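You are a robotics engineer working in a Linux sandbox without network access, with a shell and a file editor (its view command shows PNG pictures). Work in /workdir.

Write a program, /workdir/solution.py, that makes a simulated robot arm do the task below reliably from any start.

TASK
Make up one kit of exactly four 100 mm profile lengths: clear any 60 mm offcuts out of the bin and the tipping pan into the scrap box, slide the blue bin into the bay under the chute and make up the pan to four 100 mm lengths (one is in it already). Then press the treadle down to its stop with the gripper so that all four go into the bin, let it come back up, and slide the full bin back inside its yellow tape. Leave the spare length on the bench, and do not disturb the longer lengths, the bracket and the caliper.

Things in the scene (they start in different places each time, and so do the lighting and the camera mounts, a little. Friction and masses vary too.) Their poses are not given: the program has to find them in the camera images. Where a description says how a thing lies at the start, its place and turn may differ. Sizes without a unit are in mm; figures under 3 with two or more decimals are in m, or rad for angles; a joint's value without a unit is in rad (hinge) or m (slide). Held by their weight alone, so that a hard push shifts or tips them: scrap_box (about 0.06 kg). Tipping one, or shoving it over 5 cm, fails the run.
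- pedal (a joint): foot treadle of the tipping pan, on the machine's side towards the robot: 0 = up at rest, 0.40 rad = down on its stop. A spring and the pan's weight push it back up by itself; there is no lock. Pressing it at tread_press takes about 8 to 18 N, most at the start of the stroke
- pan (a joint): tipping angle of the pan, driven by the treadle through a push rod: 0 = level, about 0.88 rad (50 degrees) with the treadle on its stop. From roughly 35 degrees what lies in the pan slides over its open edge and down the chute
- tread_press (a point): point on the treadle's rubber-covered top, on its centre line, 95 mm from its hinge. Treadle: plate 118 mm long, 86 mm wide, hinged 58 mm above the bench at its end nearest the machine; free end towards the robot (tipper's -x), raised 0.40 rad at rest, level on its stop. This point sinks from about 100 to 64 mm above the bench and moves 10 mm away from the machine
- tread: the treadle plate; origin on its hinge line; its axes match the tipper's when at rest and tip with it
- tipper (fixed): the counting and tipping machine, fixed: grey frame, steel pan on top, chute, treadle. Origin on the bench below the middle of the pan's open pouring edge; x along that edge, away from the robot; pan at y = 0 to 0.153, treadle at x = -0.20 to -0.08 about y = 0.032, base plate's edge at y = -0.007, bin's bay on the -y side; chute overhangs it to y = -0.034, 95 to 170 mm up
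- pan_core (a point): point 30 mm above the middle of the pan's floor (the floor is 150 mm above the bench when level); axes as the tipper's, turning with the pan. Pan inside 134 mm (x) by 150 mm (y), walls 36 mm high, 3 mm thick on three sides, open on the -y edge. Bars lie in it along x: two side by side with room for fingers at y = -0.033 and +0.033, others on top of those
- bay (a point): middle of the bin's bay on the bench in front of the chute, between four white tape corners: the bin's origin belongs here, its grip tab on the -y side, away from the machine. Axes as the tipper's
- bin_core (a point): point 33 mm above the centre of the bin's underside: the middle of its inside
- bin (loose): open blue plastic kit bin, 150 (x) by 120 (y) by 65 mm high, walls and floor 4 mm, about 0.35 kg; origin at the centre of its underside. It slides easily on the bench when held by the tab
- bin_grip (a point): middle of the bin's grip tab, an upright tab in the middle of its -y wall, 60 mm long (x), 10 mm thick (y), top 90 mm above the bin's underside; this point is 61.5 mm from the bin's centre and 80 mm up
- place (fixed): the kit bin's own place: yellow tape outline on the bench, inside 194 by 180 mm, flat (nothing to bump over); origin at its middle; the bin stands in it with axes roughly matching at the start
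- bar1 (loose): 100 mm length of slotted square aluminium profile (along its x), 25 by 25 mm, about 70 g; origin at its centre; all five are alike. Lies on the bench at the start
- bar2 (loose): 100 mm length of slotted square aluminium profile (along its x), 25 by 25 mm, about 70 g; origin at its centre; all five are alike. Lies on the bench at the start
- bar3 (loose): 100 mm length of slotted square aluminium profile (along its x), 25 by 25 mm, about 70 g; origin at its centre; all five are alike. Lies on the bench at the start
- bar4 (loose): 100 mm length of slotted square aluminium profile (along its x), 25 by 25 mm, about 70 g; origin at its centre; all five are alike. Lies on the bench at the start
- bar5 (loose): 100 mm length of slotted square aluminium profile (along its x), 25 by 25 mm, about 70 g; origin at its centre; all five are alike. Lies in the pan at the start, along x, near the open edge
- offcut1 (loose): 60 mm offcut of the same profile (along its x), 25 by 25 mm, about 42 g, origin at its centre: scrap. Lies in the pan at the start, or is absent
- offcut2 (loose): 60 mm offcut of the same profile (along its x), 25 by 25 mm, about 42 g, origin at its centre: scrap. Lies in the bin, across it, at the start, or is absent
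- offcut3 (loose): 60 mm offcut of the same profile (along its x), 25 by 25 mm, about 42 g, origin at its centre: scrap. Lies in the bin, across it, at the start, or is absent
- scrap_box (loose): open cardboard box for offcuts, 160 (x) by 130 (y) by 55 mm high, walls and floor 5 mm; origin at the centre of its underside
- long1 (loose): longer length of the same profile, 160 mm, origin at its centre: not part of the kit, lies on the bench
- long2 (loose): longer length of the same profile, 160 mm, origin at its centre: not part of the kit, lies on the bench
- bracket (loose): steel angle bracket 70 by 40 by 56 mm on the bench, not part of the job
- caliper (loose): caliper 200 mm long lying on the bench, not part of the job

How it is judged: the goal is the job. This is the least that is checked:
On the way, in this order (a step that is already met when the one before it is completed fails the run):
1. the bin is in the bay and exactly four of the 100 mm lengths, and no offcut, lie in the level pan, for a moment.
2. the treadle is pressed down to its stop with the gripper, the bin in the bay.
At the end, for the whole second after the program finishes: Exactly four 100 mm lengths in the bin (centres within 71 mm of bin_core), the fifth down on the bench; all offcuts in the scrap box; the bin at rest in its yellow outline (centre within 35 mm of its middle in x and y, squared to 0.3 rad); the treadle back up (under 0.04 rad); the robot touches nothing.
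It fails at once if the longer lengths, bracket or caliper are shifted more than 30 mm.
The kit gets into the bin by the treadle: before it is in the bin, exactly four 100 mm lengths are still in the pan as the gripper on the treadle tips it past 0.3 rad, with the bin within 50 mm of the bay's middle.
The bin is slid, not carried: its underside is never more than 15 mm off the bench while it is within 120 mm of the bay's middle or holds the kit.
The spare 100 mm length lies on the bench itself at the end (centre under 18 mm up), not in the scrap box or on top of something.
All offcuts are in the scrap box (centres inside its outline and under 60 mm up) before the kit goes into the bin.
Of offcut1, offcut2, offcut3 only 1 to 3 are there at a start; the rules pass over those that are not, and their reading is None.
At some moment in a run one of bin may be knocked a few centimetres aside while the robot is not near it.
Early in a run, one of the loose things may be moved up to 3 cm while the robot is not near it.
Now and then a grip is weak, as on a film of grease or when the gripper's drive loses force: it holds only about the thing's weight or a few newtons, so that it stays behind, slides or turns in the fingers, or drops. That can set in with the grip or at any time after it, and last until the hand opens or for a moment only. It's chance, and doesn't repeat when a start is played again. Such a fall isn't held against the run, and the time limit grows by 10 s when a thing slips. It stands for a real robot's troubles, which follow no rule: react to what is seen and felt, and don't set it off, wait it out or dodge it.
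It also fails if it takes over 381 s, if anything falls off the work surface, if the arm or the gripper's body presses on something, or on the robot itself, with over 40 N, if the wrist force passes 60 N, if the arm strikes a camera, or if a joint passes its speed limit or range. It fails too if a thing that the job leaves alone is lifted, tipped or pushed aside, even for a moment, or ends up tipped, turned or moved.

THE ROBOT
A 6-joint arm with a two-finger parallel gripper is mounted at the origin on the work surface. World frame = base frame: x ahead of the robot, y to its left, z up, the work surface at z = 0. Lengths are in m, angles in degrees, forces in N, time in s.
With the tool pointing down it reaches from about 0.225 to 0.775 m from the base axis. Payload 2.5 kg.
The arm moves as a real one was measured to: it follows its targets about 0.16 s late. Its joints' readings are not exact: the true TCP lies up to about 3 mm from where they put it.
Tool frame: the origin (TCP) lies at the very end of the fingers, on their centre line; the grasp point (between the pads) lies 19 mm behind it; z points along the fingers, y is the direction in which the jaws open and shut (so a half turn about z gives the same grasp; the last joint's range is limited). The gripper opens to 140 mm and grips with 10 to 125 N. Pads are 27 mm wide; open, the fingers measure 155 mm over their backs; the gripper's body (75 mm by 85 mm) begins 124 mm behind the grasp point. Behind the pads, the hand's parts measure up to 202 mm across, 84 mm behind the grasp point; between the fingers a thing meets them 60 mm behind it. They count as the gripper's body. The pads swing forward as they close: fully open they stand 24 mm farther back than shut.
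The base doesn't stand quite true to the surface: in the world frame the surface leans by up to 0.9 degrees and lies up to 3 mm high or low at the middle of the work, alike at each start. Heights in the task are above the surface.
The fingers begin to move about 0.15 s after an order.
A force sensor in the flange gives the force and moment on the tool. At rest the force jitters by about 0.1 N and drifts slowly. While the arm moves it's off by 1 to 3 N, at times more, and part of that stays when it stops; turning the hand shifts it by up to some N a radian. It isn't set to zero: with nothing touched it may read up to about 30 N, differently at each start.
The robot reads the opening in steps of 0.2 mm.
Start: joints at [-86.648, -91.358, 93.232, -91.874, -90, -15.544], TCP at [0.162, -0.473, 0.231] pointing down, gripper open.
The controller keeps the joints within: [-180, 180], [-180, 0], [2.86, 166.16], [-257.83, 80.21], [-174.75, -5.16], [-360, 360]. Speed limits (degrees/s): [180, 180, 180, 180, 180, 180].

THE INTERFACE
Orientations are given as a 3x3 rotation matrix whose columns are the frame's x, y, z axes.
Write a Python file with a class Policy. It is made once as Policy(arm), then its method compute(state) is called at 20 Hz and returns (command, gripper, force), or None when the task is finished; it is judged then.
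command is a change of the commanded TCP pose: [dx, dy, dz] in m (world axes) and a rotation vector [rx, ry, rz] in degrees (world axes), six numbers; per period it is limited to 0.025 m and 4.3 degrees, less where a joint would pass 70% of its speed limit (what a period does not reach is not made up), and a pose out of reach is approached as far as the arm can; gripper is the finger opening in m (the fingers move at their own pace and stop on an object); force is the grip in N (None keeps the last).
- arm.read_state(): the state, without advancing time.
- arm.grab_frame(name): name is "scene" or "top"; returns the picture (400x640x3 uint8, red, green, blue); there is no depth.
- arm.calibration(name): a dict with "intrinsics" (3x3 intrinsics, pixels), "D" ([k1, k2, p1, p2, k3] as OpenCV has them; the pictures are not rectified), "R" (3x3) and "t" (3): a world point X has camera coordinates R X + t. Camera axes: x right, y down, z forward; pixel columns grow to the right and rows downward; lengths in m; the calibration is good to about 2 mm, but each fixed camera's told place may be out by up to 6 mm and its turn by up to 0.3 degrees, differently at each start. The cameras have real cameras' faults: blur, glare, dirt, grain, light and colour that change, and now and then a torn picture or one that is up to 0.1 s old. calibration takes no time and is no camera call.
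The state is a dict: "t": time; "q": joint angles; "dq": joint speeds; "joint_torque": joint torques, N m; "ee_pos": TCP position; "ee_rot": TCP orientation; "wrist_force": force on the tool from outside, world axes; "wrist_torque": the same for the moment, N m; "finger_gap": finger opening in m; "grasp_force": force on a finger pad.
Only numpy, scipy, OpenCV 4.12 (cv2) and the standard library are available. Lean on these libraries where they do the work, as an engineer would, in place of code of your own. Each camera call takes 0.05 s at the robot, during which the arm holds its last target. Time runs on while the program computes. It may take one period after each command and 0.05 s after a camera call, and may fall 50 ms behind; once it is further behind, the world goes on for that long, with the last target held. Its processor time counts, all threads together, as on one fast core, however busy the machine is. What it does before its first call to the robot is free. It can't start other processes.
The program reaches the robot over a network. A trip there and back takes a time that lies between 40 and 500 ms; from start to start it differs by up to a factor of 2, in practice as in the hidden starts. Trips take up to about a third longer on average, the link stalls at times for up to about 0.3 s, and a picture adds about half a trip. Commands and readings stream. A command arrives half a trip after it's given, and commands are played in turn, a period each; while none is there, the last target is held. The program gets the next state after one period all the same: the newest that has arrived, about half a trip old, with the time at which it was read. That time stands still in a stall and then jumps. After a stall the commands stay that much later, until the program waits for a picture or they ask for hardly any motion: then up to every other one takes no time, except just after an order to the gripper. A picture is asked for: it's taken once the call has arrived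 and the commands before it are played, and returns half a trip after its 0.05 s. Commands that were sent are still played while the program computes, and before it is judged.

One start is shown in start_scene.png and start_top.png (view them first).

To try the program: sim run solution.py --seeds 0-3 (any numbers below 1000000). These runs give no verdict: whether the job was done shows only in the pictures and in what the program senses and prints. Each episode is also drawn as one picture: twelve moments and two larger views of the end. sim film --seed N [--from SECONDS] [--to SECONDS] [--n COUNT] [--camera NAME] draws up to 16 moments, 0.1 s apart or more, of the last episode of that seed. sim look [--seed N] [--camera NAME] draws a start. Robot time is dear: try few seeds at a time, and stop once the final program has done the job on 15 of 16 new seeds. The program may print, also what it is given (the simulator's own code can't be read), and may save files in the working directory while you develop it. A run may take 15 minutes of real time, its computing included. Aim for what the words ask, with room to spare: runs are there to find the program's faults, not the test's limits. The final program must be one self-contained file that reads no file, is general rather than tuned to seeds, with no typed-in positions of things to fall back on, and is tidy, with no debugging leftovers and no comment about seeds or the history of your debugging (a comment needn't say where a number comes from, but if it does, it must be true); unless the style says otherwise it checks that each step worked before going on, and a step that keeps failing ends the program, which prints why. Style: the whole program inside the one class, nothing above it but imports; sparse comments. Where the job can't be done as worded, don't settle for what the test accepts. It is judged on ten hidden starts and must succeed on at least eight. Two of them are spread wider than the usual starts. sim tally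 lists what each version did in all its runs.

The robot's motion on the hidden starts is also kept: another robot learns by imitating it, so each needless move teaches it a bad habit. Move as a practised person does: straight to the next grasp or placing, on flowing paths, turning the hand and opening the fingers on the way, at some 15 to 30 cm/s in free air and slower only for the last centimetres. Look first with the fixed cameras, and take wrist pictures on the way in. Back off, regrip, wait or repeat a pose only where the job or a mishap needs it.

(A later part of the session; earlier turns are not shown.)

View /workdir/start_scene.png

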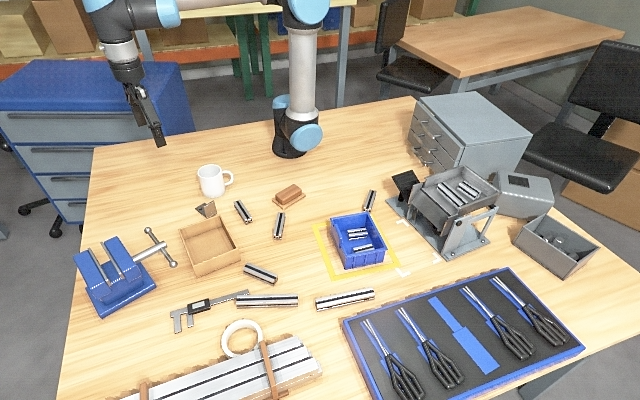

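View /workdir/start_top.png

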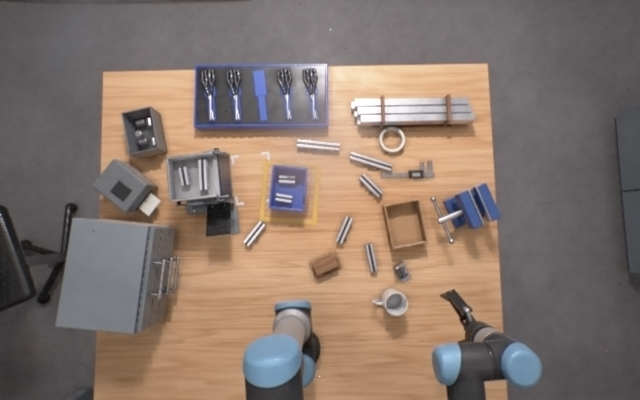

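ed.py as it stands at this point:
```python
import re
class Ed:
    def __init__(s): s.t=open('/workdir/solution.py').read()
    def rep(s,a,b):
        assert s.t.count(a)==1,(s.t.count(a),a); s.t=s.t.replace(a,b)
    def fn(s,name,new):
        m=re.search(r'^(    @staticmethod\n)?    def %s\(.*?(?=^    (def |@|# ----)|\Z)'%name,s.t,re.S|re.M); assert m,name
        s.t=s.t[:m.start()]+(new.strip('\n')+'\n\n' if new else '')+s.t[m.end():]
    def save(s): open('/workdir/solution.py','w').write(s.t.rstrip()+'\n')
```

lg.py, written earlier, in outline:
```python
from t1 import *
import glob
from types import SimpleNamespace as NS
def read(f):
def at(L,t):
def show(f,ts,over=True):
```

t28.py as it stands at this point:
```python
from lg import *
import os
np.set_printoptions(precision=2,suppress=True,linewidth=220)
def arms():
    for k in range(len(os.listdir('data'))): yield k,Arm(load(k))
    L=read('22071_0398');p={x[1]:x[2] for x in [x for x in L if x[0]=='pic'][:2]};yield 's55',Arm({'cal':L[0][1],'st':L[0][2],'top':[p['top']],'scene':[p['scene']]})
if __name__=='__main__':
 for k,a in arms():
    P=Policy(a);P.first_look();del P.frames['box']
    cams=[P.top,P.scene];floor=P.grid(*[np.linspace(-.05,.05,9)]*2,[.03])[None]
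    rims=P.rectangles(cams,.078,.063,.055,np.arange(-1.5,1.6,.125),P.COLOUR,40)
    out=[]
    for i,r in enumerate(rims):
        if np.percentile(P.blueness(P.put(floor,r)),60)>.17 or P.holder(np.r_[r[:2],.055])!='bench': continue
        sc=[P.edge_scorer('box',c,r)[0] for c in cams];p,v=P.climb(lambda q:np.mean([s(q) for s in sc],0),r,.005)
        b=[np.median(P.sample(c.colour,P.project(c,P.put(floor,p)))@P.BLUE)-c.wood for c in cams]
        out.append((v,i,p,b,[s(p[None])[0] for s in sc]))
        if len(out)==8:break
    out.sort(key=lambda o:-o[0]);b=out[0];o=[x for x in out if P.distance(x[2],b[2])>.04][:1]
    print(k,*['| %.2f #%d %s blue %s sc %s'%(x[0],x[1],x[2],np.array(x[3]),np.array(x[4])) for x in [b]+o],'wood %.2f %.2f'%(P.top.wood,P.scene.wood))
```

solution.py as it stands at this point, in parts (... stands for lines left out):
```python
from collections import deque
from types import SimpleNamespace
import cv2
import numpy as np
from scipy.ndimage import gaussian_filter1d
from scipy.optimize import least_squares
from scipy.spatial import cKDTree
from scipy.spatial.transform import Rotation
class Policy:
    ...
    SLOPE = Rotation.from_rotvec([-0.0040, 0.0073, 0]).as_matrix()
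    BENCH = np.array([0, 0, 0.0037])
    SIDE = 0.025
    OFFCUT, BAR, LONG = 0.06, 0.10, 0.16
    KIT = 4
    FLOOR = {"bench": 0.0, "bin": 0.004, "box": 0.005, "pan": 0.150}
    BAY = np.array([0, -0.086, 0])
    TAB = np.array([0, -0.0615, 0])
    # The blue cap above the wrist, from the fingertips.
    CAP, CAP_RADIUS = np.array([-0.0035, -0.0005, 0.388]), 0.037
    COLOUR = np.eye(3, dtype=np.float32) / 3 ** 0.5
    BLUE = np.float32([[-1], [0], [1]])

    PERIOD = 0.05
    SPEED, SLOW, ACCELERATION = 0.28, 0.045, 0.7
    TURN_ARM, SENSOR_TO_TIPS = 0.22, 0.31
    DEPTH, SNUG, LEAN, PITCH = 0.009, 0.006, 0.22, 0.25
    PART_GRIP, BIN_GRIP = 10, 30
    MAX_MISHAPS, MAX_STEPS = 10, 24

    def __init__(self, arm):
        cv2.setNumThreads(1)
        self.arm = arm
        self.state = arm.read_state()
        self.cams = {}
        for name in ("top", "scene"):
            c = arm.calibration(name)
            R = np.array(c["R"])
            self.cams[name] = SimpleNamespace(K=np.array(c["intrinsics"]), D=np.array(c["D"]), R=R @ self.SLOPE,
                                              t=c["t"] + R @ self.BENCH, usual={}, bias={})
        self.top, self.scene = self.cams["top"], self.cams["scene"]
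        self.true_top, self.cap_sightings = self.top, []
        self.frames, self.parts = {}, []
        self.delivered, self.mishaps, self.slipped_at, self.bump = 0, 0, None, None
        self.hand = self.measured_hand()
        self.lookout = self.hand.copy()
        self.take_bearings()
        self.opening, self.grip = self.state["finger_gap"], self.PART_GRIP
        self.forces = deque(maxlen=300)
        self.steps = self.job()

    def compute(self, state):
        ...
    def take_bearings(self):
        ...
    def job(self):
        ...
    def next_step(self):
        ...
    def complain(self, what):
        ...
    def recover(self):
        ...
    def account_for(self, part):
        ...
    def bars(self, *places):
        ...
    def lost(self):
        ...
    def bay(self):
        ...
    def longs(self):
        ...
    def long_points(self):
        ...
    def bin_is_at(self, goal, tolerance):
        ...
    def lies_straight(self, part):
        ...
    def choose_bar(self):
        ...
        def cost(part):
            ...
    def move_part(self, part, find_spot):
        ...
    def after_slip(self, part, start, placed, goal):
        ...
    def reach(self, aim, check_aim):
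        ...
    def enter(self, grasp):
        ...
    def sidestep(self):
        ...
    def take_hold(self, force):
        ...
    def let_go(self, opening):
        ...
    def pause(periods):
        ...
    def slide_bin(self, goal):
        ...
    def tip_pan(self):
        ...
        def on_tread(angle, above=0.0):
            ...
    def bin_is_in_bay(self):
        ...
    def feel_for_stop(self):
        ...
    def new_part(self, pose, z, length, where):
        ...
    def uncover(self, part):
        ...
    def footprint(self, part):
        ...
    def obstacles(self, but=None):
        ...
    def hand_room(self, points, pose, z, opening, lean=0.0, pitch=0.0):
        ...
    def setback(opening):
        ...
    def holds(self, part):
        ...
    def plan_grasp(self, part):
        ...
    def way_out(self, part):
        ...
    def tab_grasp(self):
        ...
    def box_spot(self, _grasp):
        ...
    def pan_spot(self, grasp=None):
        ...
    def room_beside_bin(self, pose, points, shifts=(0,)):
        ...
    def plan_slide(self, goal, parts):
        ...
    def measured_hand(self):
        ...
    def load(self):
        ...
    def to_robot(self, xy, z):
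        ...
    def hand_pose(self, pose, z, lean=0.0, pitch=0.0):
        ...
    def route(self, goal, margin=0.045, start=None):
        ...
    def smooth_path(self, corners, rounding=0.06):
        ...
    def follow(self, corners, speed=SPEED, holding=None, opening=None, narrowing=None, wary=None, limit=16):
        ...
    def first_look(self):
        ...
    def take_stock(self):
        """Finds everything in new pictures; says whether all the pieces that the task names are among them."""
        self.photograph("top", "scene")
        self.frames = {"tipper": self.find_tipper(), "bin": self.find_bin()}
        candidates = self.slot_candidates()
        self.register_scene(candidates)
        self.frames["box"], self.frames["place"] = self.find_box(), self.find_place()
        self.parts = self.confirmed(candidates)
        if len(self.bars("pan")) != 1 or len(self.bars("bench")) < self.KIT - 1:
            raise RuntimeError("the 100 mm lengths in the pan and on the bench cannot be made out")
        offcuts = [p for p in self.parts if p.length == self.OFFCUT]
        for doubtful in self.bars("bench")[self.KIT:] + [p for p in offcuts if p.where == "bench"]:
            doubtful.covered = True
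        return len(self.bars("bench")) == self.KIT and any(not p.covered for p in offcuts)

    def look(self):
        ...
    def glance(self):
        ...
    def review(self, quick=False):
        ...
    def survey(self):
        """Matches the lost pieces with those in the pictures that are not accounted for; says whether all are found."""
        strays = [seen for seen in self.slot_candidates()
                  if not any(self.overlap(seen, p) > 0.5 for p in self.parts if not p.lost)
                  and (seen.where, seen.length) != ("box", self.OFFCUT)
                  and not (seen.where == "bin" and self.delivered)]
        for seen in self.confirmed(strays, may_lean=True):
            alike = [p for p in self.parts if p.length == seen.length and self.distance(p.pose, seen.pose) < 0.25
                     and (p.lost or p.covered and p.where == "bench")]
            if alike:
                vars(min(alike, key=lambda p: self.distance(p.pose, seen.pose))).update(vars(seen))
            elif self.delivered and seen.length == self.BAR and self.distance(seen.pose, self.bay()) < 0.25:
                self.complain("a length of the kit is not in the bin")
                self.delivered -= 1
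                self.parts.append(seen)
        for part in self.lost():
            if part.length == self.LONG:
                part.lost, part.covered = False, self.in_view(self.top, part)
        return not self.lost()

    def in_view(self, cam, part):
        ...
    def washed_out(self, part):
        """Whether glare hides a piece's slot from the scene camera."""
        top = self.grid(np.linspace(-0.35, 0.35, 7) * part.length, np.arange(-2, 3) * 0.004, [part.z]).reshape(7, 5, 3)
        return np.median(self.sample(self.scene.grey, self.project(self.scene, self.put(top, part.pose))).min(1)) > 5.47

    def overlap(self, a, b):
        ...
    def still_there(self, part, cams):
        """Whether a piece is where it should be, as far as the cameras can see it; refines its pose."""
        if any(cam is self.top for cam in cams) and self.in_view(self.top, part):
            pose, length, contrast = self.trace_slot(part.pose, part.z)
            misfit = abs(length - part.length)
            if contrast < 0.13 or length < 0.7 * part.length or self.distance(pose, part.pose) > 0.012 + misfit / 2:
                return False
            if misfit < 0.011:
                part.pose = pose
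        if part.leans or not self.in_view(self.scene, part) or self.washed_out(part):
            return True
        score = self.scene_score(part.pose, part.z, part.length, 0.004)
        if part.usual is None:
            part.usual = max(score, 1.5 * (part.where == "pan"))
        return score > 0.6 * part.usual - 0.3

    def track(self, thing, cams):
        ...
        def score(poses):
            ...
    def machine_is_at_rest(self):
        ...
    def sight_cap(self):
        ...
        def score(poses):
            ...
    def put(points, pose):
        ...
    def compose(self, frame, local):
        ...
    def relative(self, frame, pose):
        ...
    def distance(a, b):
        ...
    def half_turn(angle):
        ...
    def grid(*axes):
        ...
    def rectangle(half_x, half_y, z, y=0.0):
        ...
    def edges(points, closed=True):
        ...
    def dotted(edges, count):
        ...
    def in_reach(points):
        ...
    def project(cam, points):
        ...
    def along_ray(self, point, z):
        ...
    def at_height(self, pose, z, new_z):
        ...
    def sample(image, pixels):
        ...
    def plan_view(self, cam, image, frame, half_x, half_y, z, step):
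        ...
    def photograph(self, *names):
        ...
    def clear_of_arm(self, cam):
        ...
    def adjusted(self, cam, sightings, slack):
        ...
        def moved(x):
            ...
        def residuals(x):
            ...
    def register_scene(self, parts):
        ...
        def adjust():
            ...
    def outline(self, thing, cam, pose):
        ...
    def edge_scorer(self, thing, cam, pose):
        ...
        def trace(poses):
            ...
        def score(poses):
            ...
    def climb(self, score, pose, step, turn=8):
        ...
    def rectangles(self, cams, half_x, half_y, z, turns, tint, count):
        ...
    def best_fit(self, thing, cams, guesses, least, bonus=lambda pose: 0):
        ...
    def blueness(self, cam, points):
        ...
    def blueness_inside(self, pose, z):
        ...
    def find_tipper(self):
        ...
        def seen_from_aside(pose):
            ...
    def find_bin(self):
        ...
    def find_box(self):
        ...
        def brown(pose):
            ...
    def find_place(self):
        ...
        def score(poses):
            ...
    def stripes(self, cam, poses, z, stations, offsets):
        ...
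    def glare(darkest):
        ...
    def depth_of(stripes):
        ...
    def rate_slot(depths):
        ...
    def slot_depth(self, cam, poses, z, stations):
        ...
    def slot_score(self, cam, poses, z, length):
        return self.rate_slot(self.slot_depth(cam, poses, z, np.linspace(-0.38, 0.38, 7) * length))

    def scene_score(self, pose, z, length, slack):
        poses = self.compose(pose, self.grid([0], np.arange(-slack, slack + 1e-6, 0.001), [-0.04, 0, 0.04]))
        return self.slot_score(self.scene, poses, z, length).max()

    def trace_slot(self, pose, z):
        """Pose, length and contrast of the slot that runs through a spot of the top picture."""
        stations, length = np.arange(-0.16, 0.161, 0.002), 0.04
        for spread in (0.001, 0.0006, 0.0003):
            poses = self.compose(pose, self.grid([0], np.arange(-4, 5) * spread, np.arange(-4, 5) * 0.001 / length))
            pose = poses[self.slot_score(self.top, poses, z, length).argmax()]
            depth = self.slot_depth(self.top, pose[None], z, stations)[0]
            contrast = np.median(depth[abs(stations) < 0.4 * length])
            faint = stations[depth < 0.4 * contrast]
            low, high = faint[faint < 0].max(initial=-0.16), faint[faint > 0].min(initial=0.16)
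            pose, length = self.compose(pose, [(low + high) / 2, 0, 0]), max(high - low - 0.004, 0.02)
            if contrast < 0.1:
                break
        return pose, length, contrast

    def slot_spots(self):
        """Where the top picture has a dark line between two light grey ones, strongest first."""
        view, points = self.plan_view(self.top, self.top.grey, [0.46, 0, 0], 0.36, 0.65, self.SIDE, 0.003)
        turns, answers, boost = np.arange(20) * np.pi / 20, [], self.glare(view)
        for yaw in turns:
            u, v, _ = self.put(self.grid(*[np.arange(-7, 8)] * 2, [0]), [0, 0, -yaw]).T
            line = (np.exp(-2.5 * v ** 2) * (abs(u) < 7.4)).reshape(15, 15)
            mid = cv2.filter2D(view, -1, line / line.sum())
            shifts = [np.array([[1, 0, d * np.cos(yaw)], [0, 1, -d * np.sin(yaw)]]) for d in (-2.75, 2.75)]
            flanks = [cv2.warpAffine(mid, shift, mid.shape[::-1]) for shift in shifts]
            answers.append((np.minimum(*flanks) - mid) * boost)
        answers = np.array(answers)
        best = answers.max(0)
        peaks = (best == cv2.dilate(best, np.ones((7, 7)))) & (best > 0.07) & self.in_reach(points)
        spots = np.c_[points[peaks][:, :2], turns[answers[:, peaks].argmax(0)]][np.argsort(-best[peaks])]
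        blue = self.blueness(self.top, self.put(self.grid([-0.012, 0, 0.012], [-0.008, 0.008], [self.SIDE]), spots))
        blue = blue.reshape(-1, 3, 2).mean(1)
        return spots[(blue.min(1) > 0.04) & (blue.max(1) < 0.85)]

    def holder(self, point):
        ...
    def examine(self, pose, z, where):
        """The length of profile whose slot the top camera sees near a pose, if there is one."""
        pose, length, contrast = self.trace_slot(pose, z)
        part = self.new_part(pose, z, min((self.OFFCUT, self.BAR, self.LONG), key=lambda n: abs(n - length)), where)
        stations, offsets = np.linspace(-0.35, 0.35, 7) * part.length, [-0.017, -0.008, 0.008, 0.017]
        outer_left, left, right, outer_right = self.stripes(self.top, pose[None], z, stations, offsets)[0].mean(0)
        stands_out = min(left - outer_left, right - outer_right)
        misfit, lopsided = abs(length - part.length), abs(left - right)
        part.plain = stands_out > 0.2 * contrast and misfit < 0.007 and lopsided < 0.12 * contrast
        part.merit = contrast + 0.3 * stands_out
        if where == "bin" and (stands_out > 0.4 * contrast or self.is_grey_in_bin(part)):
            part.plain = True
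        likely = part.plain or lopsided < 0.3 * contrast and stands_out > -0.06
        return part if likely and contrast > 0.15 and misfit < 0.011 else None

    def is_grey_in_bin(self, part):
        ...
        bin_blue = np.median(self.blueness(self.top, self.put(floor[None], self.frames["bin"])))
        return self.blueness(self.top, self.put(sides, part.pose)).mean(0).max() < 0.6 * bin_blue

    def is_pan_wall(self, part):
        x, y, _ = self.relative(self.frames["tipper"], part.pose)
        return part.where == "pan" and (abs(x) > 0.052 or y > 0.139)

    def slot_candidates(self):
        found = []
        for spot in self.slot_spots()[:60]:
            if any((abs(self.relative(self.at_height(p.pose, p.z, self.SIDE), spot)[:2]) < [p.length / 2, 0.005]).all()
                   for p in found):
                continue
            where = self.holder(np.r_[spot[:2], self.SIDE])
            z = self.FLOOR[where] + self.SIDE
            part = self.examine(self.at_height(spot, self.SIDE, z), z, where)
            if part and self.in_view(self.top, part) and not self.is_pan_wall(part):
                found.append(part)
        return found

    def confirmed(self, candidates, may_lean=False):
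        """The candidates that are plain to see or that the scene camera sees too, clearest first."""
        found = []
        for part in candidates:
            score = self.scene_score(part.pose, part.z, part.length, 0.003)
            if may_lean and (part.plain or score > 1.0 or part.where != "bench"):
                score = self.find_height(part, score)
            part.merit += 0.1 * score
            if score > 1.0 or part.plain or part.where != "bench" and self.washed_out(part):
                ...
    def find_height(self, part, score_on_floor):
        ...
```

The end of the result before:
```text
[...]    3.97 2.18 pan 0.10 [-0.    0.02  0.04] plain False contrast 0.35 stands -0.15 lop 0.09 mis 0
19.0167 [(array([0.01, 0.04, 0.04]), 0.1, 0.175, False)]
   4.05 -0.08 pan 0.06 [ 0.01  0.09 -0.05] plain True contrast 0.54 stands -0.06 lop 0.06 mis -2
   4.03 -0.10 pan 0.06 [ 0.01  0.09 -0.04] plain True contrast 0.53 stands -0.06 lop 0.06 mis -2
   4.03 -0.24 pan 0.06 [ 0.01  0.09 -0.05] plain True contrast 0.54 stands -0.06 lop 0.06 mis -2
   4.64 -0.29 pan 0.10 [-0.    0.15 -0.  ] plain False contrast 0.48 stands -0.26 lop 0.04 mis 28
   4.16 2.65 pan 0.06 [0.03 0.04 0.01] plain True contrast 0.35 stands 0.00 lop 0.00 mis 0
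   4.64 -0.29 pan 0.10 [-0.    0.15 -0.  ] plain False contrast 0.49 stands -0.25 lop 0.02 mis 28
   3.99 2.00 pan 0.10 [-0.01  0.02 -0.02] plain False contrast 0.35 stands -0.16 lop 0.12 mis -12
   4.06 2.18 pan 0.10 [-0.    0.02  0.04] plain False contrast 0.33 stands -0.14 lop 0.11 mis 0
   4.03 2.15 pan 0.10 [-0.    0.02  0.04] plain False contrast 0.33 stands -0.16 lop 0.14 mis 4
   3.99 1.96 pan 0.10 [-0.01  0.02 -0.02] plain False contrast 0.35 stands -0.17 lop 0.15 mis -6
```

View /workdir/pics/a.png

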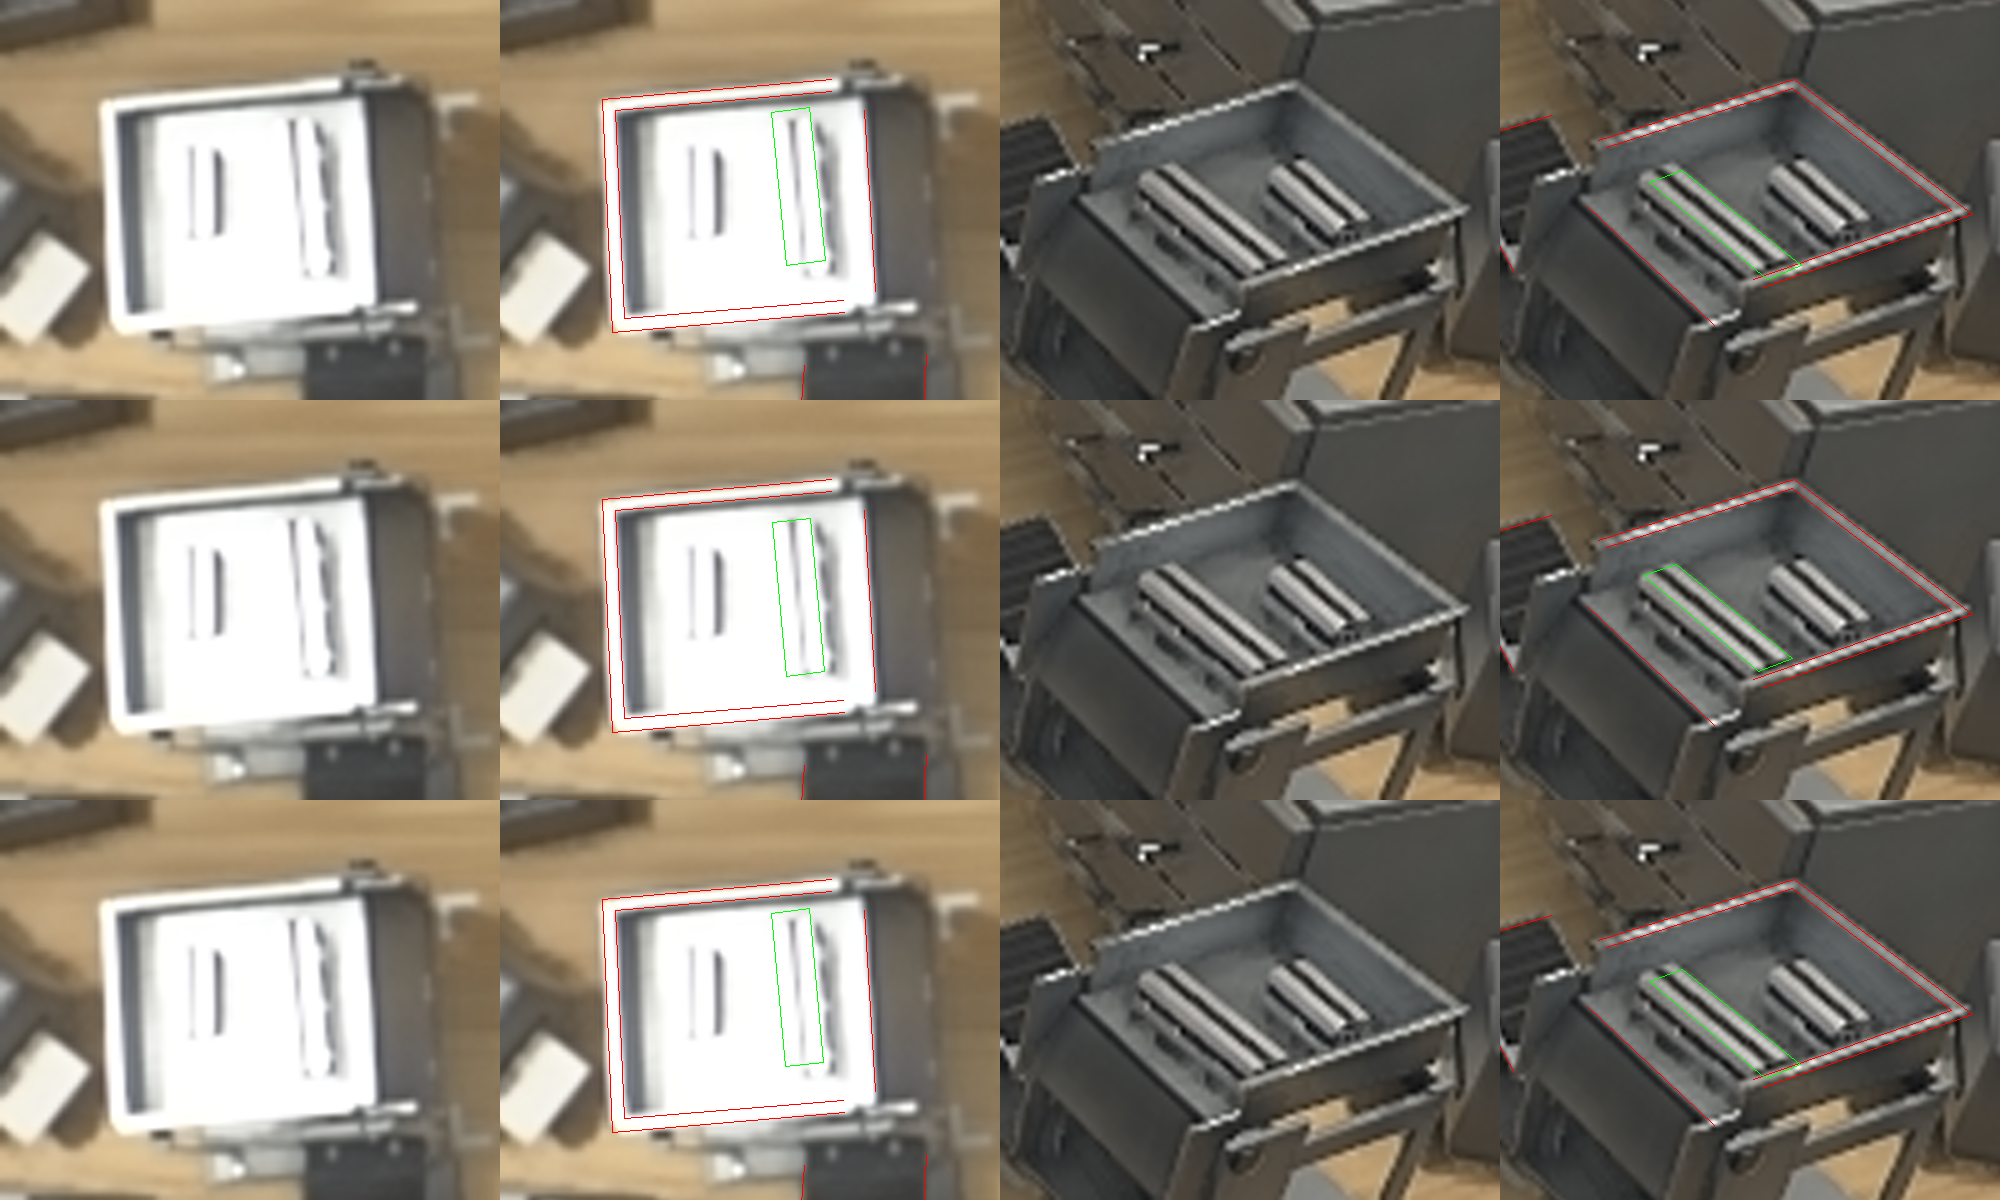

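```bash
cd /workdir && export OPENBLAS_NUM_THREADS=1 && cat > e44.py <<'EOF'
from ed import Ed
e=Ed()
e.rep("        self.true_top, self.cap_sightings = self.top, []\n","        self.true_top, self.cap_sightings, self.pan_camera = self.top, [], self.top\n")
e.rep('''        candidates = self.slot_candidates()
        self.register_scene(candidates)
''','''        self.pan_camera = self.top
        candidates = self.slot_candidates()
        self.register_scene(candidates)
        if self.pan_brightness(self.top) > max(self.DAZZLING, self.pan_brightness(self.scene)):
            self.pan_camera = self.scene
            candidates = self.slot_candidates()
''')
e.rep("    BLUE = np.float32([[-1], [0], [1]])\n","    BLUE = np.float32([[-1], [0], [1]])\n    DAZZLING = np.log(238)\n")
e.rep('''        return np.median(self.sample(self.scene.grey, self.project(self.scene, self.put(top, part.pose))).min(1)) > 5.47
''','''        grey = self.sample(self.scene.grey, self.project(self.scene, self.put(top, part.pose)))
        return np.median(grey.min(1)) > self.DAZZLING

    def pan_brightness(self, cam):
        middle = self.compose(self.frames["tipper"], [0, 0.07, 0])
        return np.percentile(self.plan_view(cam, cam.grey, middle, 0.045, 0.05, 0.17, 0.002)[0], 25)

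    def camera_for(self, where):
        """Pieces are measured from above, except in a pan that dazzles the top camera."""
        return self.pan_camera if where == "pan" else self.top
''')
e.rep('''        if any(cam is self.top for cam in cams) and self.in_view(self.top, part):
            pose, length, contrast = self.trace_slot(part.pose, part.z)
''','''        gauge = self.camera_for(part.where)
        if any(cam is gauge for cam in cams) and self.in_view(gauge, part):
            pose, length, contrast = self.trace_slot(gauge, part.pose, part.z)
''')
e.rep('''    def trace_slot(self, pose, z):
        """Pose, length and contrast of the slot that runs through a spot of the top picture."""''','''    def trace_slot(self, cam, pose, z):
        """Pose, length and contrast of the slot that runs through a spot."""''')
e.rep("poses[self.slot_score(self.top, poses, z, length).argmax()]","poses[self.slot_score(cam, poses, z, length).argmax()]")
e.rep("self.slot_depth(self.top, pose[None], z, stations)[0]","self.slot_depth(cam, pose[None], z, stations)[0]")
e.rep('''    def slot_spots(self):
        """Where the top picture has a dark line between two light grey ones, strongest first."""
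        view, points = self.plan_view(self.top, self.top.grey, [0.46, 0, 0], 0.36, 0.65, self.SIDE, 0.003)
''','''    def slot_spots(self, cam, middle, half_x, half_y, z):
        """Where a picture has a dark line between two light grey ones, strongest first."""
        view, points = self.plan_view(cam, cam.grey, [*middle, 0], half_x, half_y, z, 0.003)
''')
e.rep("blue = self.blueness(self.top, self.put(self.grid([-0.012, 0, 0.012], [-0.008, 0.008], [self.SIDE]), spots))","blue = self.blueness(cam, self.put(self.grid([-0.012, 0, 0.012], [-0.008, 0.008], [z]), spots))")
e.rep('''        """The length of profile whose slot the top camera sees near a pose, if there is one."""
        pose, length, contrast = self.trace_slot(pose, z)
''','''        """The length of profile whose slot is seen near a pose, if there is one."""
        cam = self.camera_for(where)
        pose, length, contrast = self.trace_slot(cam, pose, z)
''')
e.rep("self.stripes(self.top, pose[None], z, stations, offsets)","self.stripes(cam, pose[None], z, stations, offsets)")
e.fn('slot_candidates','''    def slot_candidates(self):
        starts, found = [], []
        for spot in self.slot_spots(self.top, [0.46, 0], 0.36, 0.65, self.SIDE)[:60]:
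            where = self.holder(np.r_[spot[:2], self.SIDE])
            if self.camera_for(where) is self.top:
                starts.append((self.at_height(spot, self.SIDE, self.FLOOR[where] + self.SIDE), where))
        if self.pan_camera is self.scene:
            middle = self.compose(self.frames["tipper"], [0, 0.07, 0])[:2]
            spots = self.slot_spots(self.scene, middle, 0.085, 0.085, self.FLOOR["pan"] + self.SIDE)
            starts += [(spot, "pan") for spot in spots[:20]]
        for pose, where in starts:
            if not any((abs(self.relative(p.pose, pose)[:2]) < [p.length / 2, 0.005]).all() for p in found):
                part = self.examine(pose, self.FLOOR[where] + self.SIDE, where)
                if part and self.in_view(self.camera_for(where), part) and not self.is_pan_wall(part):
                    found.append(part)
        return found
''')
e.rep('(abs(x) > 0.052 or y > 0.139)','(abs(x) > 0.052 or not 0 < y < 0.139)')
e.save()
EOF
python3 e44.py; awk 'length>120' solution.py; python3 - <<'EOF'
from lg import *
import pickle
L=read('28017_4602');p={x[1]:x[2] for x in [x for x in L if x[0]=='pic'][:2]};pickle.dump({'cal':L[0][1],'st':L[0][2],'top':[p['top']],'scene':[p['scene']]},open('data/101.pkl','wb'))
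L=pickle.load(open('l118.pkl','rb'));p={x[1]:x[2] for x in [x for x in L if x[0]=='pic'][:2]};pickle.dump({'cal':L[0][1],'st':L[0][2],'top':[p['top']],'scene':[p['scene']]},open('data/102.pkl','wb'))
EOF
cat > t45.py <<'EOF'
from t28 import *
np.set_printoptions(precision=1)
E=[]
for k,a in arms():
    P=Policy(a)
    try: P.first_look()
    except RuntimeError as e: print(k,'FAIL',e)
    T=P.frames['tipper'];A=[p for p in P.parts if p.where=='pan'];b=P.pan_brightness(P.top),P.pan_brightness(P.scene);own=P.pan_camera is P.scene
    P.pan_camera=P.scene;B=[p for p in P.confirmed(P.slot_candidates()) if p.where=='pan']
    f=lambda S:[(p.length,(P.relative(T,p.pose)*1e3)[:2],'%.2f'%p.merit) for p in sorted(S,key=lambda p:p.length)]
    same=sorted(p.length for p in A)==sorted(p.length for p in B)
    if same:
        for p,q in zip(*[sorted(S,key=lambda p:p.length) for S in(A,B)]): E.append(P.relative(p.pose,q.pose)[:2]*1e3);same&=(abs(E[-1])<[8,3]).all()
    if not same or b[0]>5.3 or own: print(k,'%.2f %.2f'%b,own,same,f(A),f(B))
print(np.abs(E).mean(0),np.abs(E).max(0),len(E))
EOF
python3 t45.py
```

```text
0 5.03 5.00 False False [(0.06, array([  2.8, 106.6]), '1.01'), (0.1, array([ 4.3, 40.6]), '0.76')] [(0.1, array([ 4.5, 40.5]), '0.57')]
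2 5.14 4.33 False False [(0.06, array([-19.5, 109.1]), '1.16'), (0.1, array([-3.4, 38.2]), '0.96')] [(0.06, array([-18. , 108.7]), '1.67'), (0.06, array([-3.6, 85.7]), '1.37'), (0.1, array([-3.7, 38.8]), '1.79'), (0.1, array([ 7.8, 16.6]), '1.39')]
3 5.08 4.43 False False [(0.06, array([  7. , 107.6]), '0.85'), (0.1, array([-7.4, 46. ]), '0.90')] [(0.06, array([  7.5, 107.4]), '1.76'), (0.06, array([22.6, 85.4]), '1.32'), (0.1, array([-6.8, 46.2]), '1.84'), (0.1, array([ 4.3, 24.7]), '1.25')]
5 5.43 4.90 False True [(0.1, array([ 5.2, 42.1]), '0.82')] [(0.1, array([ 4.6, 42.4]), '1.37')]
6 4.63 4.39 False False [(0.06, array([ 8.3, 98.9]), '1.05'), (0.1, array([ 3.1, 41.6]), '1.15')] [(0.06, array([11.2, 98.2]), '1.83'), (0.06, array([22.8, 76.4]), '1.45'), (0.1, array([ 4.8, 41.6]), '1.95')]
8 4.57 4.75 False False [(0.1, array([25.6, 81.4]), '1.14')] [(0.1, array([24.3, 80.7]), '1.82'), (0.1, array([44.3, 62.5]), '1.60')]
11 5.18 4.30 False False [(0.1, array([-0.2, 74.6]), '0.76')] [(0.1, array([24.1, 63. ]), '1.29')]
12 4.94 4.52 False False [(0.1, array([20.2, 85.5]), '1.01')] [(0.1, array([42.2, 72. ]), '1.31')]
13 4.93 4.25 False False [(0.06, array([  4. , 104.1]), '1.14'), (0.1, array([11.1, 45.6]), '1.20')] [(0.06, array([16.9, 79.7]), '1.66'), (0.06, array([ -9.7, 121.7]), '0.48')]
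14 5.07 5.29 False False [(0.1, array([-4.1, 83.5]), '1.00')] [(0.06, array([-12.3,  68.4]), '1.13')]
15 4.68 4.51 False False [(0.06, array([-20.7, 110.8]), '1.06'), (0.1, array([-9.9, 45.4]), '1.00')] [(0.06, array([-3.9, 90.4]), '1.08'), (0.06, array([-19.9, 111.1]), '1.07'), (0.1, array([-8. , 45.9]), '1.15')]
17 4.70 4.25 False False [(0.06, array([ 12.2, 109.4]), '0.99'), (0.1, array([ 7.7, 45.7]), '1.01')] [(0.06, array([25.1, 86.6]), '1.70'), (0.06, array([ 13.2, 109. ]), '1.49'), (0.1, array([ 5.9, 45.6]), '1.89')]
18 4.67 4.72 False False [(0.06, array([  2.2, 109.4]), '1.10'), (0.1, array([ 1. , 39.5]), '1.05')] [(0.06, array([  4.9, 109.7]), '1.70'), (0.06, array([18.2, 88.2]), '1.42'), (0.1, array([ 3.2, 39.2]), '1.87')]
20 4.92 4.56 False False [(0.06, array([ 21.2, 108.3]), '1.02'), (0.1, array([ 1.9, 41.2]), '0.98')] [(0.1, array([ 2.9, 41.4]), '1.43')]
21 4.77 4.48 False False [(0.06, array([ -0.8, 107.5]), '1.07'), (0.1, array([ 9. , 47.6]), '1.09')] [(0.06, array([  3.1, 107.4]), '1.93'), (0.06, array([13.4, 86. ]), '1.67'), (0.1, array([ 8.4, 47.5]), '1.99')]
25 4.59 4.59 False False [(0.06, array([-21.2, 108.3]), '1.10'), (0.1, array([11.8, 47.7]), '1.13')] [(0.06, array([-19.5, 108.7]), '1.95'), (0.06, array([-6.9, 86.6]), '1.56'), (0.1, array([ 7.6, 47.8]), '2.15')]
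26 4.78 5.03 False False [(0.06, array([ 29.6, 106.8]), '1.06'), (0.1, array([ 4.9, 41.8]), '1.06')] [(0.06, array([ 26.5, 107.2]), '1.55'), (0.06, array([31.4, 85. ]), '1.26'), (0.1, array([ 3.2, 41. ]), '1.52')]
27 5.06 4.69 False False [(0.06, array([  3.7, 110.3]), '0.99'), (0.1, array([-1.7, 43.1]), '0.87')] [(0.06, array([  4.8, 110.4]), '0.99'), (0.06, array([16.1, 87.7]), '0.79'), (0.1, array([-1.3, 43.4]), '1.05')]
28 4.75 4.39 False False [(0.06, array([-17.5, 121.7]), '1.04'), (0.1, array([-7.8, 42.6]), '1.17')] [(0.06, array([-14.9, 121.7]), '1.24'), (0.1, array([-4.4, 42.3]), '1.47'), (0.1, array([ 7.3, 20.8]), '1.25')]
29 4.68 4.39 False False [(0.06, array([ -1.2, 109.1]), '1.04'), (0.1, array([ 3.5, 47.2]), '0.95')] [(0.06, array([11.9, 86.1]), '1.58'), (0.06, array([ -1.2, 108.8]), '1.48'), (0.1, array([ 4.9, 47.7]), '1.43'), (0.1, array([13.6, 24.9]), '1.43')]
33 4.78 4.63 False False [(0.06, array([-26.5, 109.2]), '1.11'), (0.1, array([-8.9, 40.4]), '1.07')] [(0.06, array([-25. , 108.4]), '1.65'), (0.06, array([-10. ,  86.8]), '1.35'), (0.1, array([-7.9, 40.7]), '1.92')]
34 4.85 4.53 False False [(0.06, array([ 11.6, 104.1]), '1.05'), (0.1, array([ 0.7, 45.6]), '1.02')] [(0.06, array([ 13.3, 104.2]), '1.50'), (0.06, array([25.8, 81.2]), '1.45'), (0.1, array([ 3.5, 45.9]), '1.58'), (0.1, array([ 9.9, 23.6]), '1.29')]
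36 4.79 4.45 False False [(0.06, array([-15.3, 118.2]), '1.07'), (0.1, array([10.5, 39.2]), '1.09')] [(0.06, array([-13.6, 118.4]), '1.65'), (0.06, array([ 0.6, 92.5]), '1.48'), (0.1, array([ 9.1, 39.3]), '1.65')]
40 4.71 4.38 False False [(0.06, array([ -2.1, 107. ]), '1.19'), (0.1, array([ 7.2, 47. ]), '1.19')] [(0.06, array([12.6, 82.7]), '1.43'), (0.06, array([  1.7, 106.7]), '1.29'), (0.1, array([ 7. , 47.6]), '1.57')]
45 4.84 4.52 False False [(0.06, array([ 15.3, 107.3]), '1.20'), (0.1, array([ 2.3, 34. ]), '1.17')] [(0.06, array([25.6, 83.9]), '1.46'), (0.1, array([ 0.7, 35. ]), '1.82')]
48 4.55 4.37 False False [(0.06, array([ 11.7, 106.4]), '1.08'), (0.1, array([ 8.1, 39.5]), '1.10')] [(0.06, array([22.9, 85.3]), '2.15'), (0.06, array([ 14.2, 106.3]), '2.03'), (0.1, array([ 8.6, 40. ]), '2.05')]
49 4.68 5.18 False False [(0.06, array([ 15.8, 108.4]), '1.08'), (0.1, array([ 1. , 40.6]), '0.89')] [(0.1, array([ 3. , 41.8]), '0.59')]
54 4.81 4.99 False False [(0.06, array([-17.4, 108.6]), '1.08'), (0.1, array([-9.8, 44.8]), '0.95')] []
56 4.76 4.38 False False [(0.06, array([  8.2, 114.7]), '1.14'), (0.1, array([-3.5, 39.4]), '1.09')] [(0.06, array([ 10.9, 115. ]), '1.77'), (0.06, array([23.4, 93.6]), '1.61'), (0.1, array([ 2.1, 39.1]), '2.02')]
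60 4.75 4.39 False False [(0.1, array([-28.3,  66.9]), '1.16')] [(0.1, array([-4.9, 52.7]), '1.26')]
61 4.88 4.37 False False [(0.06, array([  9.2, 114.2]), '1.10'), (0.1, array([-1.3, 34.7]), '1.05')] [(0.06, array([22. , 91.6]), '1.31'), (0.1, array([-2.2, 35.3]), '1.52')]
66 4.69 5.05 False False [(0.06, array([  0.9, 117.5]), '1.12'), (0.1, array([ 4.5, 43.9]), '1.17')] [(0.06, array([-14.8,  40.9]), '1.90'), (0.06, array([16.7, 97.6]), '1.80'), (0.06, array([  4.3, 118.8]), '1.14')]
67 4.54 4.57 False False [(0.06, array([ -0.3, 109.2]), '0.93'), (0.1, array([ 1.3, 46.1]), '0.98')] [(0.06, array([  1.8, 108.7]), '1.72'), (0.06, array([12.8, 86.8]), '1.56'), (0.1, array([ 2.9, 46. ]), '1.70')]
68 4.46 4.38 False False [(0.06, array([ 11.1, 108.8]), '0.88'), (0.1, array([ 8.8, 46.5]), '1.06')] [(0.06, array([24.4, 87.8]), '1.76'), (0.06, array([ 13.4, 108.4]), '1.75'), (0.1, array([ 5.2, 46.8]), '1.74')]
70 4.65 4.19 False False [(0.06, array([ 15.4, 110.6]), '1.03'), (0.1, array([-1. , 45.6]), '1.04')] [(0.06, array([ 18.8, 110.2]), '1.81'), (0.06, array([27.4, 88.7]), '1.47'), (0.1, array([ 0.9, 45.6]), '1.69')]
72 4.65 4.90 False False [(0.06, array([ -8. , 111.3]), '0.95'), (0.1, array([-9.6, 43.2]), '0.92')] [(0.06, array([ -6.6, 110.9]), '1.02'), (0.06, array([ 3.3, 88.3]), '0.94'), (0.1, array([-11. ,  43.6]), '0.86'), (0.1, array([ 0.9, 22.5]), '0.84')]
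73 4.83 4.48 False False [(0.06, array([ 30.2, 108.5]), '1.12'), (0.1, array([-5.2, 47.3]), '1.04')] [(0.1, array([-4.6, 47.2]), '1.84')]
74 4.69 4.93 False False [(0.06, array([ 13.7, 108.1]), '1.14'), (0.1, array([-3.3, 37.6]), '1.10')] [(0.06, array([ 16.5, 108.5]), '1.79'), (0.06, array([26. , 86.2]), '1.30'), (0.1, array([-1.9, 37.7]), '1.78'), (0.1, array([ 7.5, 16.2]), '1.39')]
75 4.86 4.75 False False [(0.06, array([ -2.9, 109.7]), '1.16'), (0.1, array([ 1.9, 44. ]), '1.14')] [(0.06, array([  1.1, 108.4]), '1.55'), (0.1, array([ 2.6, 43.6]), '1.66'), (0.1, array([11.3, 22.1]), '1.37')]
76 4.84 4.35 False False [(0.06, array([  0.4, 106.9]), '1.03'), (0.1, array([ 6.1, 47.2]), '1.10')] [(0.06, array([  2.3, 107.6]), '2.09'), (0.06, array([14.3, 86.8]), '1.77'), (0.1, array([ 6.9, 46.6]), '2.12')]
80 4.64 4.63 False False [(0.06, array([-14.6, 109.7]), '1.20'), (0.1, array([ 7.1, 40.6]), '1.20')] [(0.06, array([-16., 109.]), '1.78'), (0.06, array([-7.4, 86.2]), '1.78'), (0.1, array([ 4.5, 40.3]), '1.87'), (0.1, array([12.6, 18.5]), '1.69')]
81 5.31 4.39 False True [(0.1, array([ 5.5, 59.1]), '0.97')] [(0.1, array([ 4.4, 58. ]), '1.53')]
83 5.28 4.57 False False [(0.06, array([-19.8, 108.9]), '0.93'), (0.1, array([ 5.9, 40.2]), '0.80')] [(0.06, array([-17.8, 108.6]), '1.25'), (0.06, array([-4.7, 84.9]), '1.04'), (0.1, array([ 2.5, 40. ]), '1.29'), (0.1, array([16.6, 17. ]), '1.01')]
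84 4.69 4.36 False False [(0.06, array([  3.5, 110.3]), '0.97'), (0.1, array([-4.3, 48.3]), '0.99')] [(0.06, array([19.8, 88. ]), '1.45'), (0.06, array([  4.4, 126. ]), '0.47'), (0.1, array([-3.8, 48.2]), '1.42')]
86 4.57 4.48 False False [(0.06, array([ -4.2, 117.4]), '0.97'), (0.1, array([10. , 44.2]), '1.00')] [(0.06, array([ 6.9, 94.5]), '1.59'), (0.06, array([ -2.4, 116.7]), '1.46'), (0.1, array([ 8. , 43.6]), '1.58')]
87 5.47 4.48 False False [(0.1, array([-0.6, 76.1]), '0.64')] [(0.1, array([20.8, 61.5]), '1.14')]
89 4.39 4.44 False False [(0.06, array([ 6.8, 98.5]), '1.11'), (0.1, array([-5.2, 40.7]), '1.13')] [(0.06, array([18.8, 76.3]), '1.84'), (0.06, array([ 8., 99.]), '1.61'), (0.1, array([-4.2, 40.4]), '1.91'), (0.1, array([ 5.1, 19.1]), '1.64')]
90 4.81 4.37 False False [(0.06, array([ -7.1, 107.3]), '1.10'), (0.1, array([ 8.1, 33.9]), '1.08')] [(0.06, array([ -4.4, 107. ]), '1.68'), (0.06, array([ 9.1, 84.1]), '1.45'), (0.1, array([ 6.4, 34. ]), '1.60')]
92 5.31 4.46 False True [(0.06, array([-29. , 106.4]), '0.75'), (0.1, array([-1.5, 45.8]), '0.72')] [(0.06, array([-29. , 106.4]), '1.64'), (0.1, array([-0.1, 46.1]), '1.63')]
95 4.97 4.49 False False [(0.06, array([  5.7, 108.5]), '1.05'), (0.1, array([ 5.9, 43.2]), '1.05')] [(0.06, array([22.3, 86.4]), '1.31'), (0.1, array([ 9.5, 43.6]), '1.29'), (0.1, array([17. , 21.7]), '1.25')]
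96 4.71 4.60 False False [(0.06, array([  6.3, 106.8]), '1.04'), (0.1, array([-3.1, 41. ]), '1.11')] [(0.06, array([ 10.4, 106.4]), '1.76'), (0.06, array([23.1, 84.5]), '1.38'), (0.1, array([-0. , 41.7]), '1.66')]
100 4.93 4.65 False False [(0.1, array([ 0.7, 42.5]), '1.09')] [(0.1, array([-0.2, 42.4]), '1.38'), (0.1, array([ 7.5, 20.1]), '1.10')]
101 5.54 4.51 True True [(0.06, array([ 12.3, 107.9]), '1.49'), (0.1, array([ 1.2, 38.1]), '1.48')] [(0.06, array([ 11.3, 108. ]), '1.49'), (0.1, array([ 1.2, 38.1]), '1.48')]
102 5.23 5.38 False False [(0.06, array([  4.9, 118.3]), '0.51'), (0.1, array([-5.3, 45.3]), '0.46')] []
[2.4 2. ] [11.9 25.8] 90
```

```bash
cd /workdir && export OPENBLAS_NUM_THREADS=1 && cat > t46.py <<'EOF'
from t28 import *
import pickle
np.set_printoptions(precision=2)
rows=[]
for k,a in arms():
    P=Policy(a);P.first_look()
    T=P.frames['tipper'];A=[p for p in P.parts if p.where=='pan'];c=P.scene;z=.175;seen=[]
    if P.pan_brightness(c)>5.1: continue
    eye=-c.t@c.R;got=set()
    for s in P.slot_spots(c,P.compose(T,[0,.07,0])[:2],.085,.085,z)[:20]:
        q,l,con=P.trace_slot(c,s,z);L=min((.06,.1,.16),key=lambda n:abs(n-l));p=P.new_part(q,z,L,'pan')
        if any(P.distance(q,o)<.004 for o in seen) or P.is_pan_wall(p) or con<.15: continue
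        seen.append(q);st=np.linspace(-.35,.35,7)*L
        side=np.sign(P.relative(q,eye)[1])
        pts=P.put(P.grid(st,[side*.0125],z-.0125+np.array([-.008,0,.008])),q)
        sd=P.rate_slot(P.depth_of(P.sample(c.grey,P.project(c,pts[None])).reshape(1,7,3)))[0]
        ol,ll,r,orr=P.stripes(c,q[None],z,st,[-.017,-.008,.008,.017])[0].mean(0)
        real=[i for i,o in enumerate(A) if abs(P.relative(o.pose,q)[1])<.004 and abs(P.relative(o.pose,q)[0])<.03];got|=set(real)
        ts=P.slot_score(P.top,P.compose(q,P.grid([0],np.arange(-2,3)*.001,[0])),z,L).max()
        rows.append((k,bool(real),l-(A[real[0]].length if real else L),con,sd,ts,min(ll-ol,r-orr),abs(ll-r),P.relative(T,q)*[1e3,1e3,1]))
    if len(got)<len(A): print(k,'missed')
pickle.dump(rows,open('rows.pkl','wb'))
for real in (True,False):
    R=np.array([r[2:8] for r in rows if r[1]==real and (real or abs(r[2])<.011)]);print(real,len(R));print(np.percentile(R*[1e3,1,1,1,1,1],[0,3,10,50,90,97,100],axis=0))
for r in rows:
    if r[1] and (abs(r[2])>.01 or r[4]<.8) or not r[1] and r[4]>.5 and abs(r[2])<.011 or r[0]==101: print(r[0],r[1],np.array(r[2:8])*[1e3,1,1,1,1,1],r[8])
EOF
python3 t46.py
```

```text
True 168
[[-50.     0.28  -1.1    1.39  -0.18   0.  ]
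 [ -8.     0.51  -0.56   1.66  -0.11   0.  ]
 [ -4.     0.74  -0.01   1.96   0.01   0.  ]
 [  0.     1.19   1.94   2.19   0.22   0.02]
 [  4.     1.52   2.51   2.3    0.6    0.06]
 [  8.     1.61   2.67   2.33   0.77   0.09]
 [ 14.     1.78   2.91   2.39   1.04   0.16]]
False 194
[[-10.     0.15  -2.87  -1.77  -0.66   0.  ]
 [-10.     0.16  -2.78  -0.93  -0.57   0.01]
 [ -8.     0.18  -2.52  -0.58  -0.41   0.03]
 [ -4.     0.62  -0.7    0.39  -0.04   0.18]
 [  4.     1.28  -0.13   1.1    0.29   0.42]
 [  8.     1.43   0.39   1.31   0.83   0.62]
 [ 10.     1.75   2.12   1.59   1.35   1.27]]
0 True [12.    0.37  1.66  2.18  0.37  0.  ] [  4.96 106.72   3.2 ]
4 True [ 0.    1.11 -0.56  2.14  0.56  0.01] [-8.81 78.21  2.3 ]
15 True [2.   0.84 0.62 2.25 0.22 0.04] [-7.96 45.89  0.09]
16 True [ 4.    1.03 -0.12  2.11  0.44  0.09] [ -9.35 109.03   3.11]
16 True [-2.    0.99  0.62  2.13  0.19  0.16] [ 0.39 47.22  0.12]
16 False [ 2.    0.24  0.92  0.05 -0.24  0.4 ] [ 7.07 72.54  3.01]
16 False [ 4.    0.18  0.57 -0.56 -0.16  0.18] [29.39 12.57  3.17]
21 False [-4.    0.34  1.05  0.86  0.49  0.  ] [23.16 69.78  0.06]
23 True [-4.    0.84 -0.34  2.08  0.28  0.01] [-4.73 67.98  0.78]
25 False [0.   0.29 2.12 1.1  0.5  0.01] [ 1.05 68.79  3.12]
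33 True [2.   1.47 0.1  2.19 0.53 0.08] [-7.95 40.75 -0.07]
38 True [2.   0.76 0.43 2.18 0.22 0.02] [-22.11  74.9    2.  ]
39 True [ 0.    1.18 -0.35  2.24  0.16  0.03] [ 0.79 49.49  2.42]
43 True [ 4.    0.91 -0.6   1.63  0.15  0.  ] [-0.46 82.44  1.96]
44 True [ 6.    1.09 -0.19  2.1   0.89  0.01] [-13.8   66.87   2.15]
46 False [ 0.    0.36  0.81 -1.29 -0.43  0.24] [-11.45 125.23   3.14]
46 False [-8.    0.36  0.65 -1.11 -0.54  0.37] [  5.22 125.55   0.01]
48 True [-2.    1.59 -0.26  2.24  0.53  0.12] [ 8.6  40.01  0.06]
48 True [0.   1.58 0.01 2.22 0.52 0.06] [ 14.22 106.28   0.05]
54 True [14.    0.37  2.23  2.2   0.49  0.01] [-10.35 107.85   3.05]
54 True [12.    0.28  1.69  2.23  0.21  0.  ] [-9.05 45.01  0.01]
64 True [ 4.    1.67 -0.92  2.12  0.78  0.02] [ 6.2  60.57  2.56]
64 True [-50.     1.47  -0.49   1.43   0.75   0.05] [-17.52  76.2    2.45]
65 True [ 6.    0.66 -0.08  2.28  0.19  0.  ] [-2.02 46.2   3.08]
66 True [-40.     1.5   -1.1    2.29   0.38   0.02] [-14.77  40.89   3.18]
68 True [-8.    1.28  0.53  2.19  0.58  0.01] [ 5.2  46.79  3.1 ]
69 True [0.   1.46 0.05 2.17 0.39 0.01] [ 3.31 35.13  2.93]
73 True [-12.     1.51   1.59   2.23   0.07   0.03] [ 25.72 108.91   0.04]
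76 True [ 0.    1.59 -0.42  2.23  0.71  0.05] [ 6.86 46.62  3.04]
79 True [-8.    1.07  0.78  1.94  0.22  0.02] [ 28.65 106.75   0.14]
85 True [ 4.    1.18 -0.23  2.27  0.64  0.01] [  6.89 110.45   2.54]
86 True [-2.    1.15 -1.    2.11  0.5   0.06] [ 8.05 43.64  0.06]
86 True [ 0.    1.09 -0.8   2.1   0.31  0.11] [ -2.35 116.71  -0.03]
93 True [ 0.    1.37 -0.55  2.21  0.68  0.08] [35.52 63.64  1.43]
99 True [-2.    0.97 -0.34  2.16  0.2   0.06] [15.52 95.24  2.19]
101 True [-4.    1.12  2.16  1.49  0.3   0.01] [ 1.17 38.12  0.04]
101 True [-2.    1.13  2.38  1.39  0.3   0.05] [ 11.3  107.97  -0.03]
101 False [-4.    0.93 -0.36 -0.5  -0.22  0.07] [23.82 83.01 -0.03]
101 False [-10.     0.89  -1.36   1.06  -0.24   0.16] [ 9.64 14.8   0.04]
101 False [-38.     0.34   0.39  -0.01  -0.32   0.  ] [16.96 66.82  2.91]
101 False [-32.     0.41  -0.24  -0.21   0.04   0.3 ] [49.74 90.94  1.63]
```

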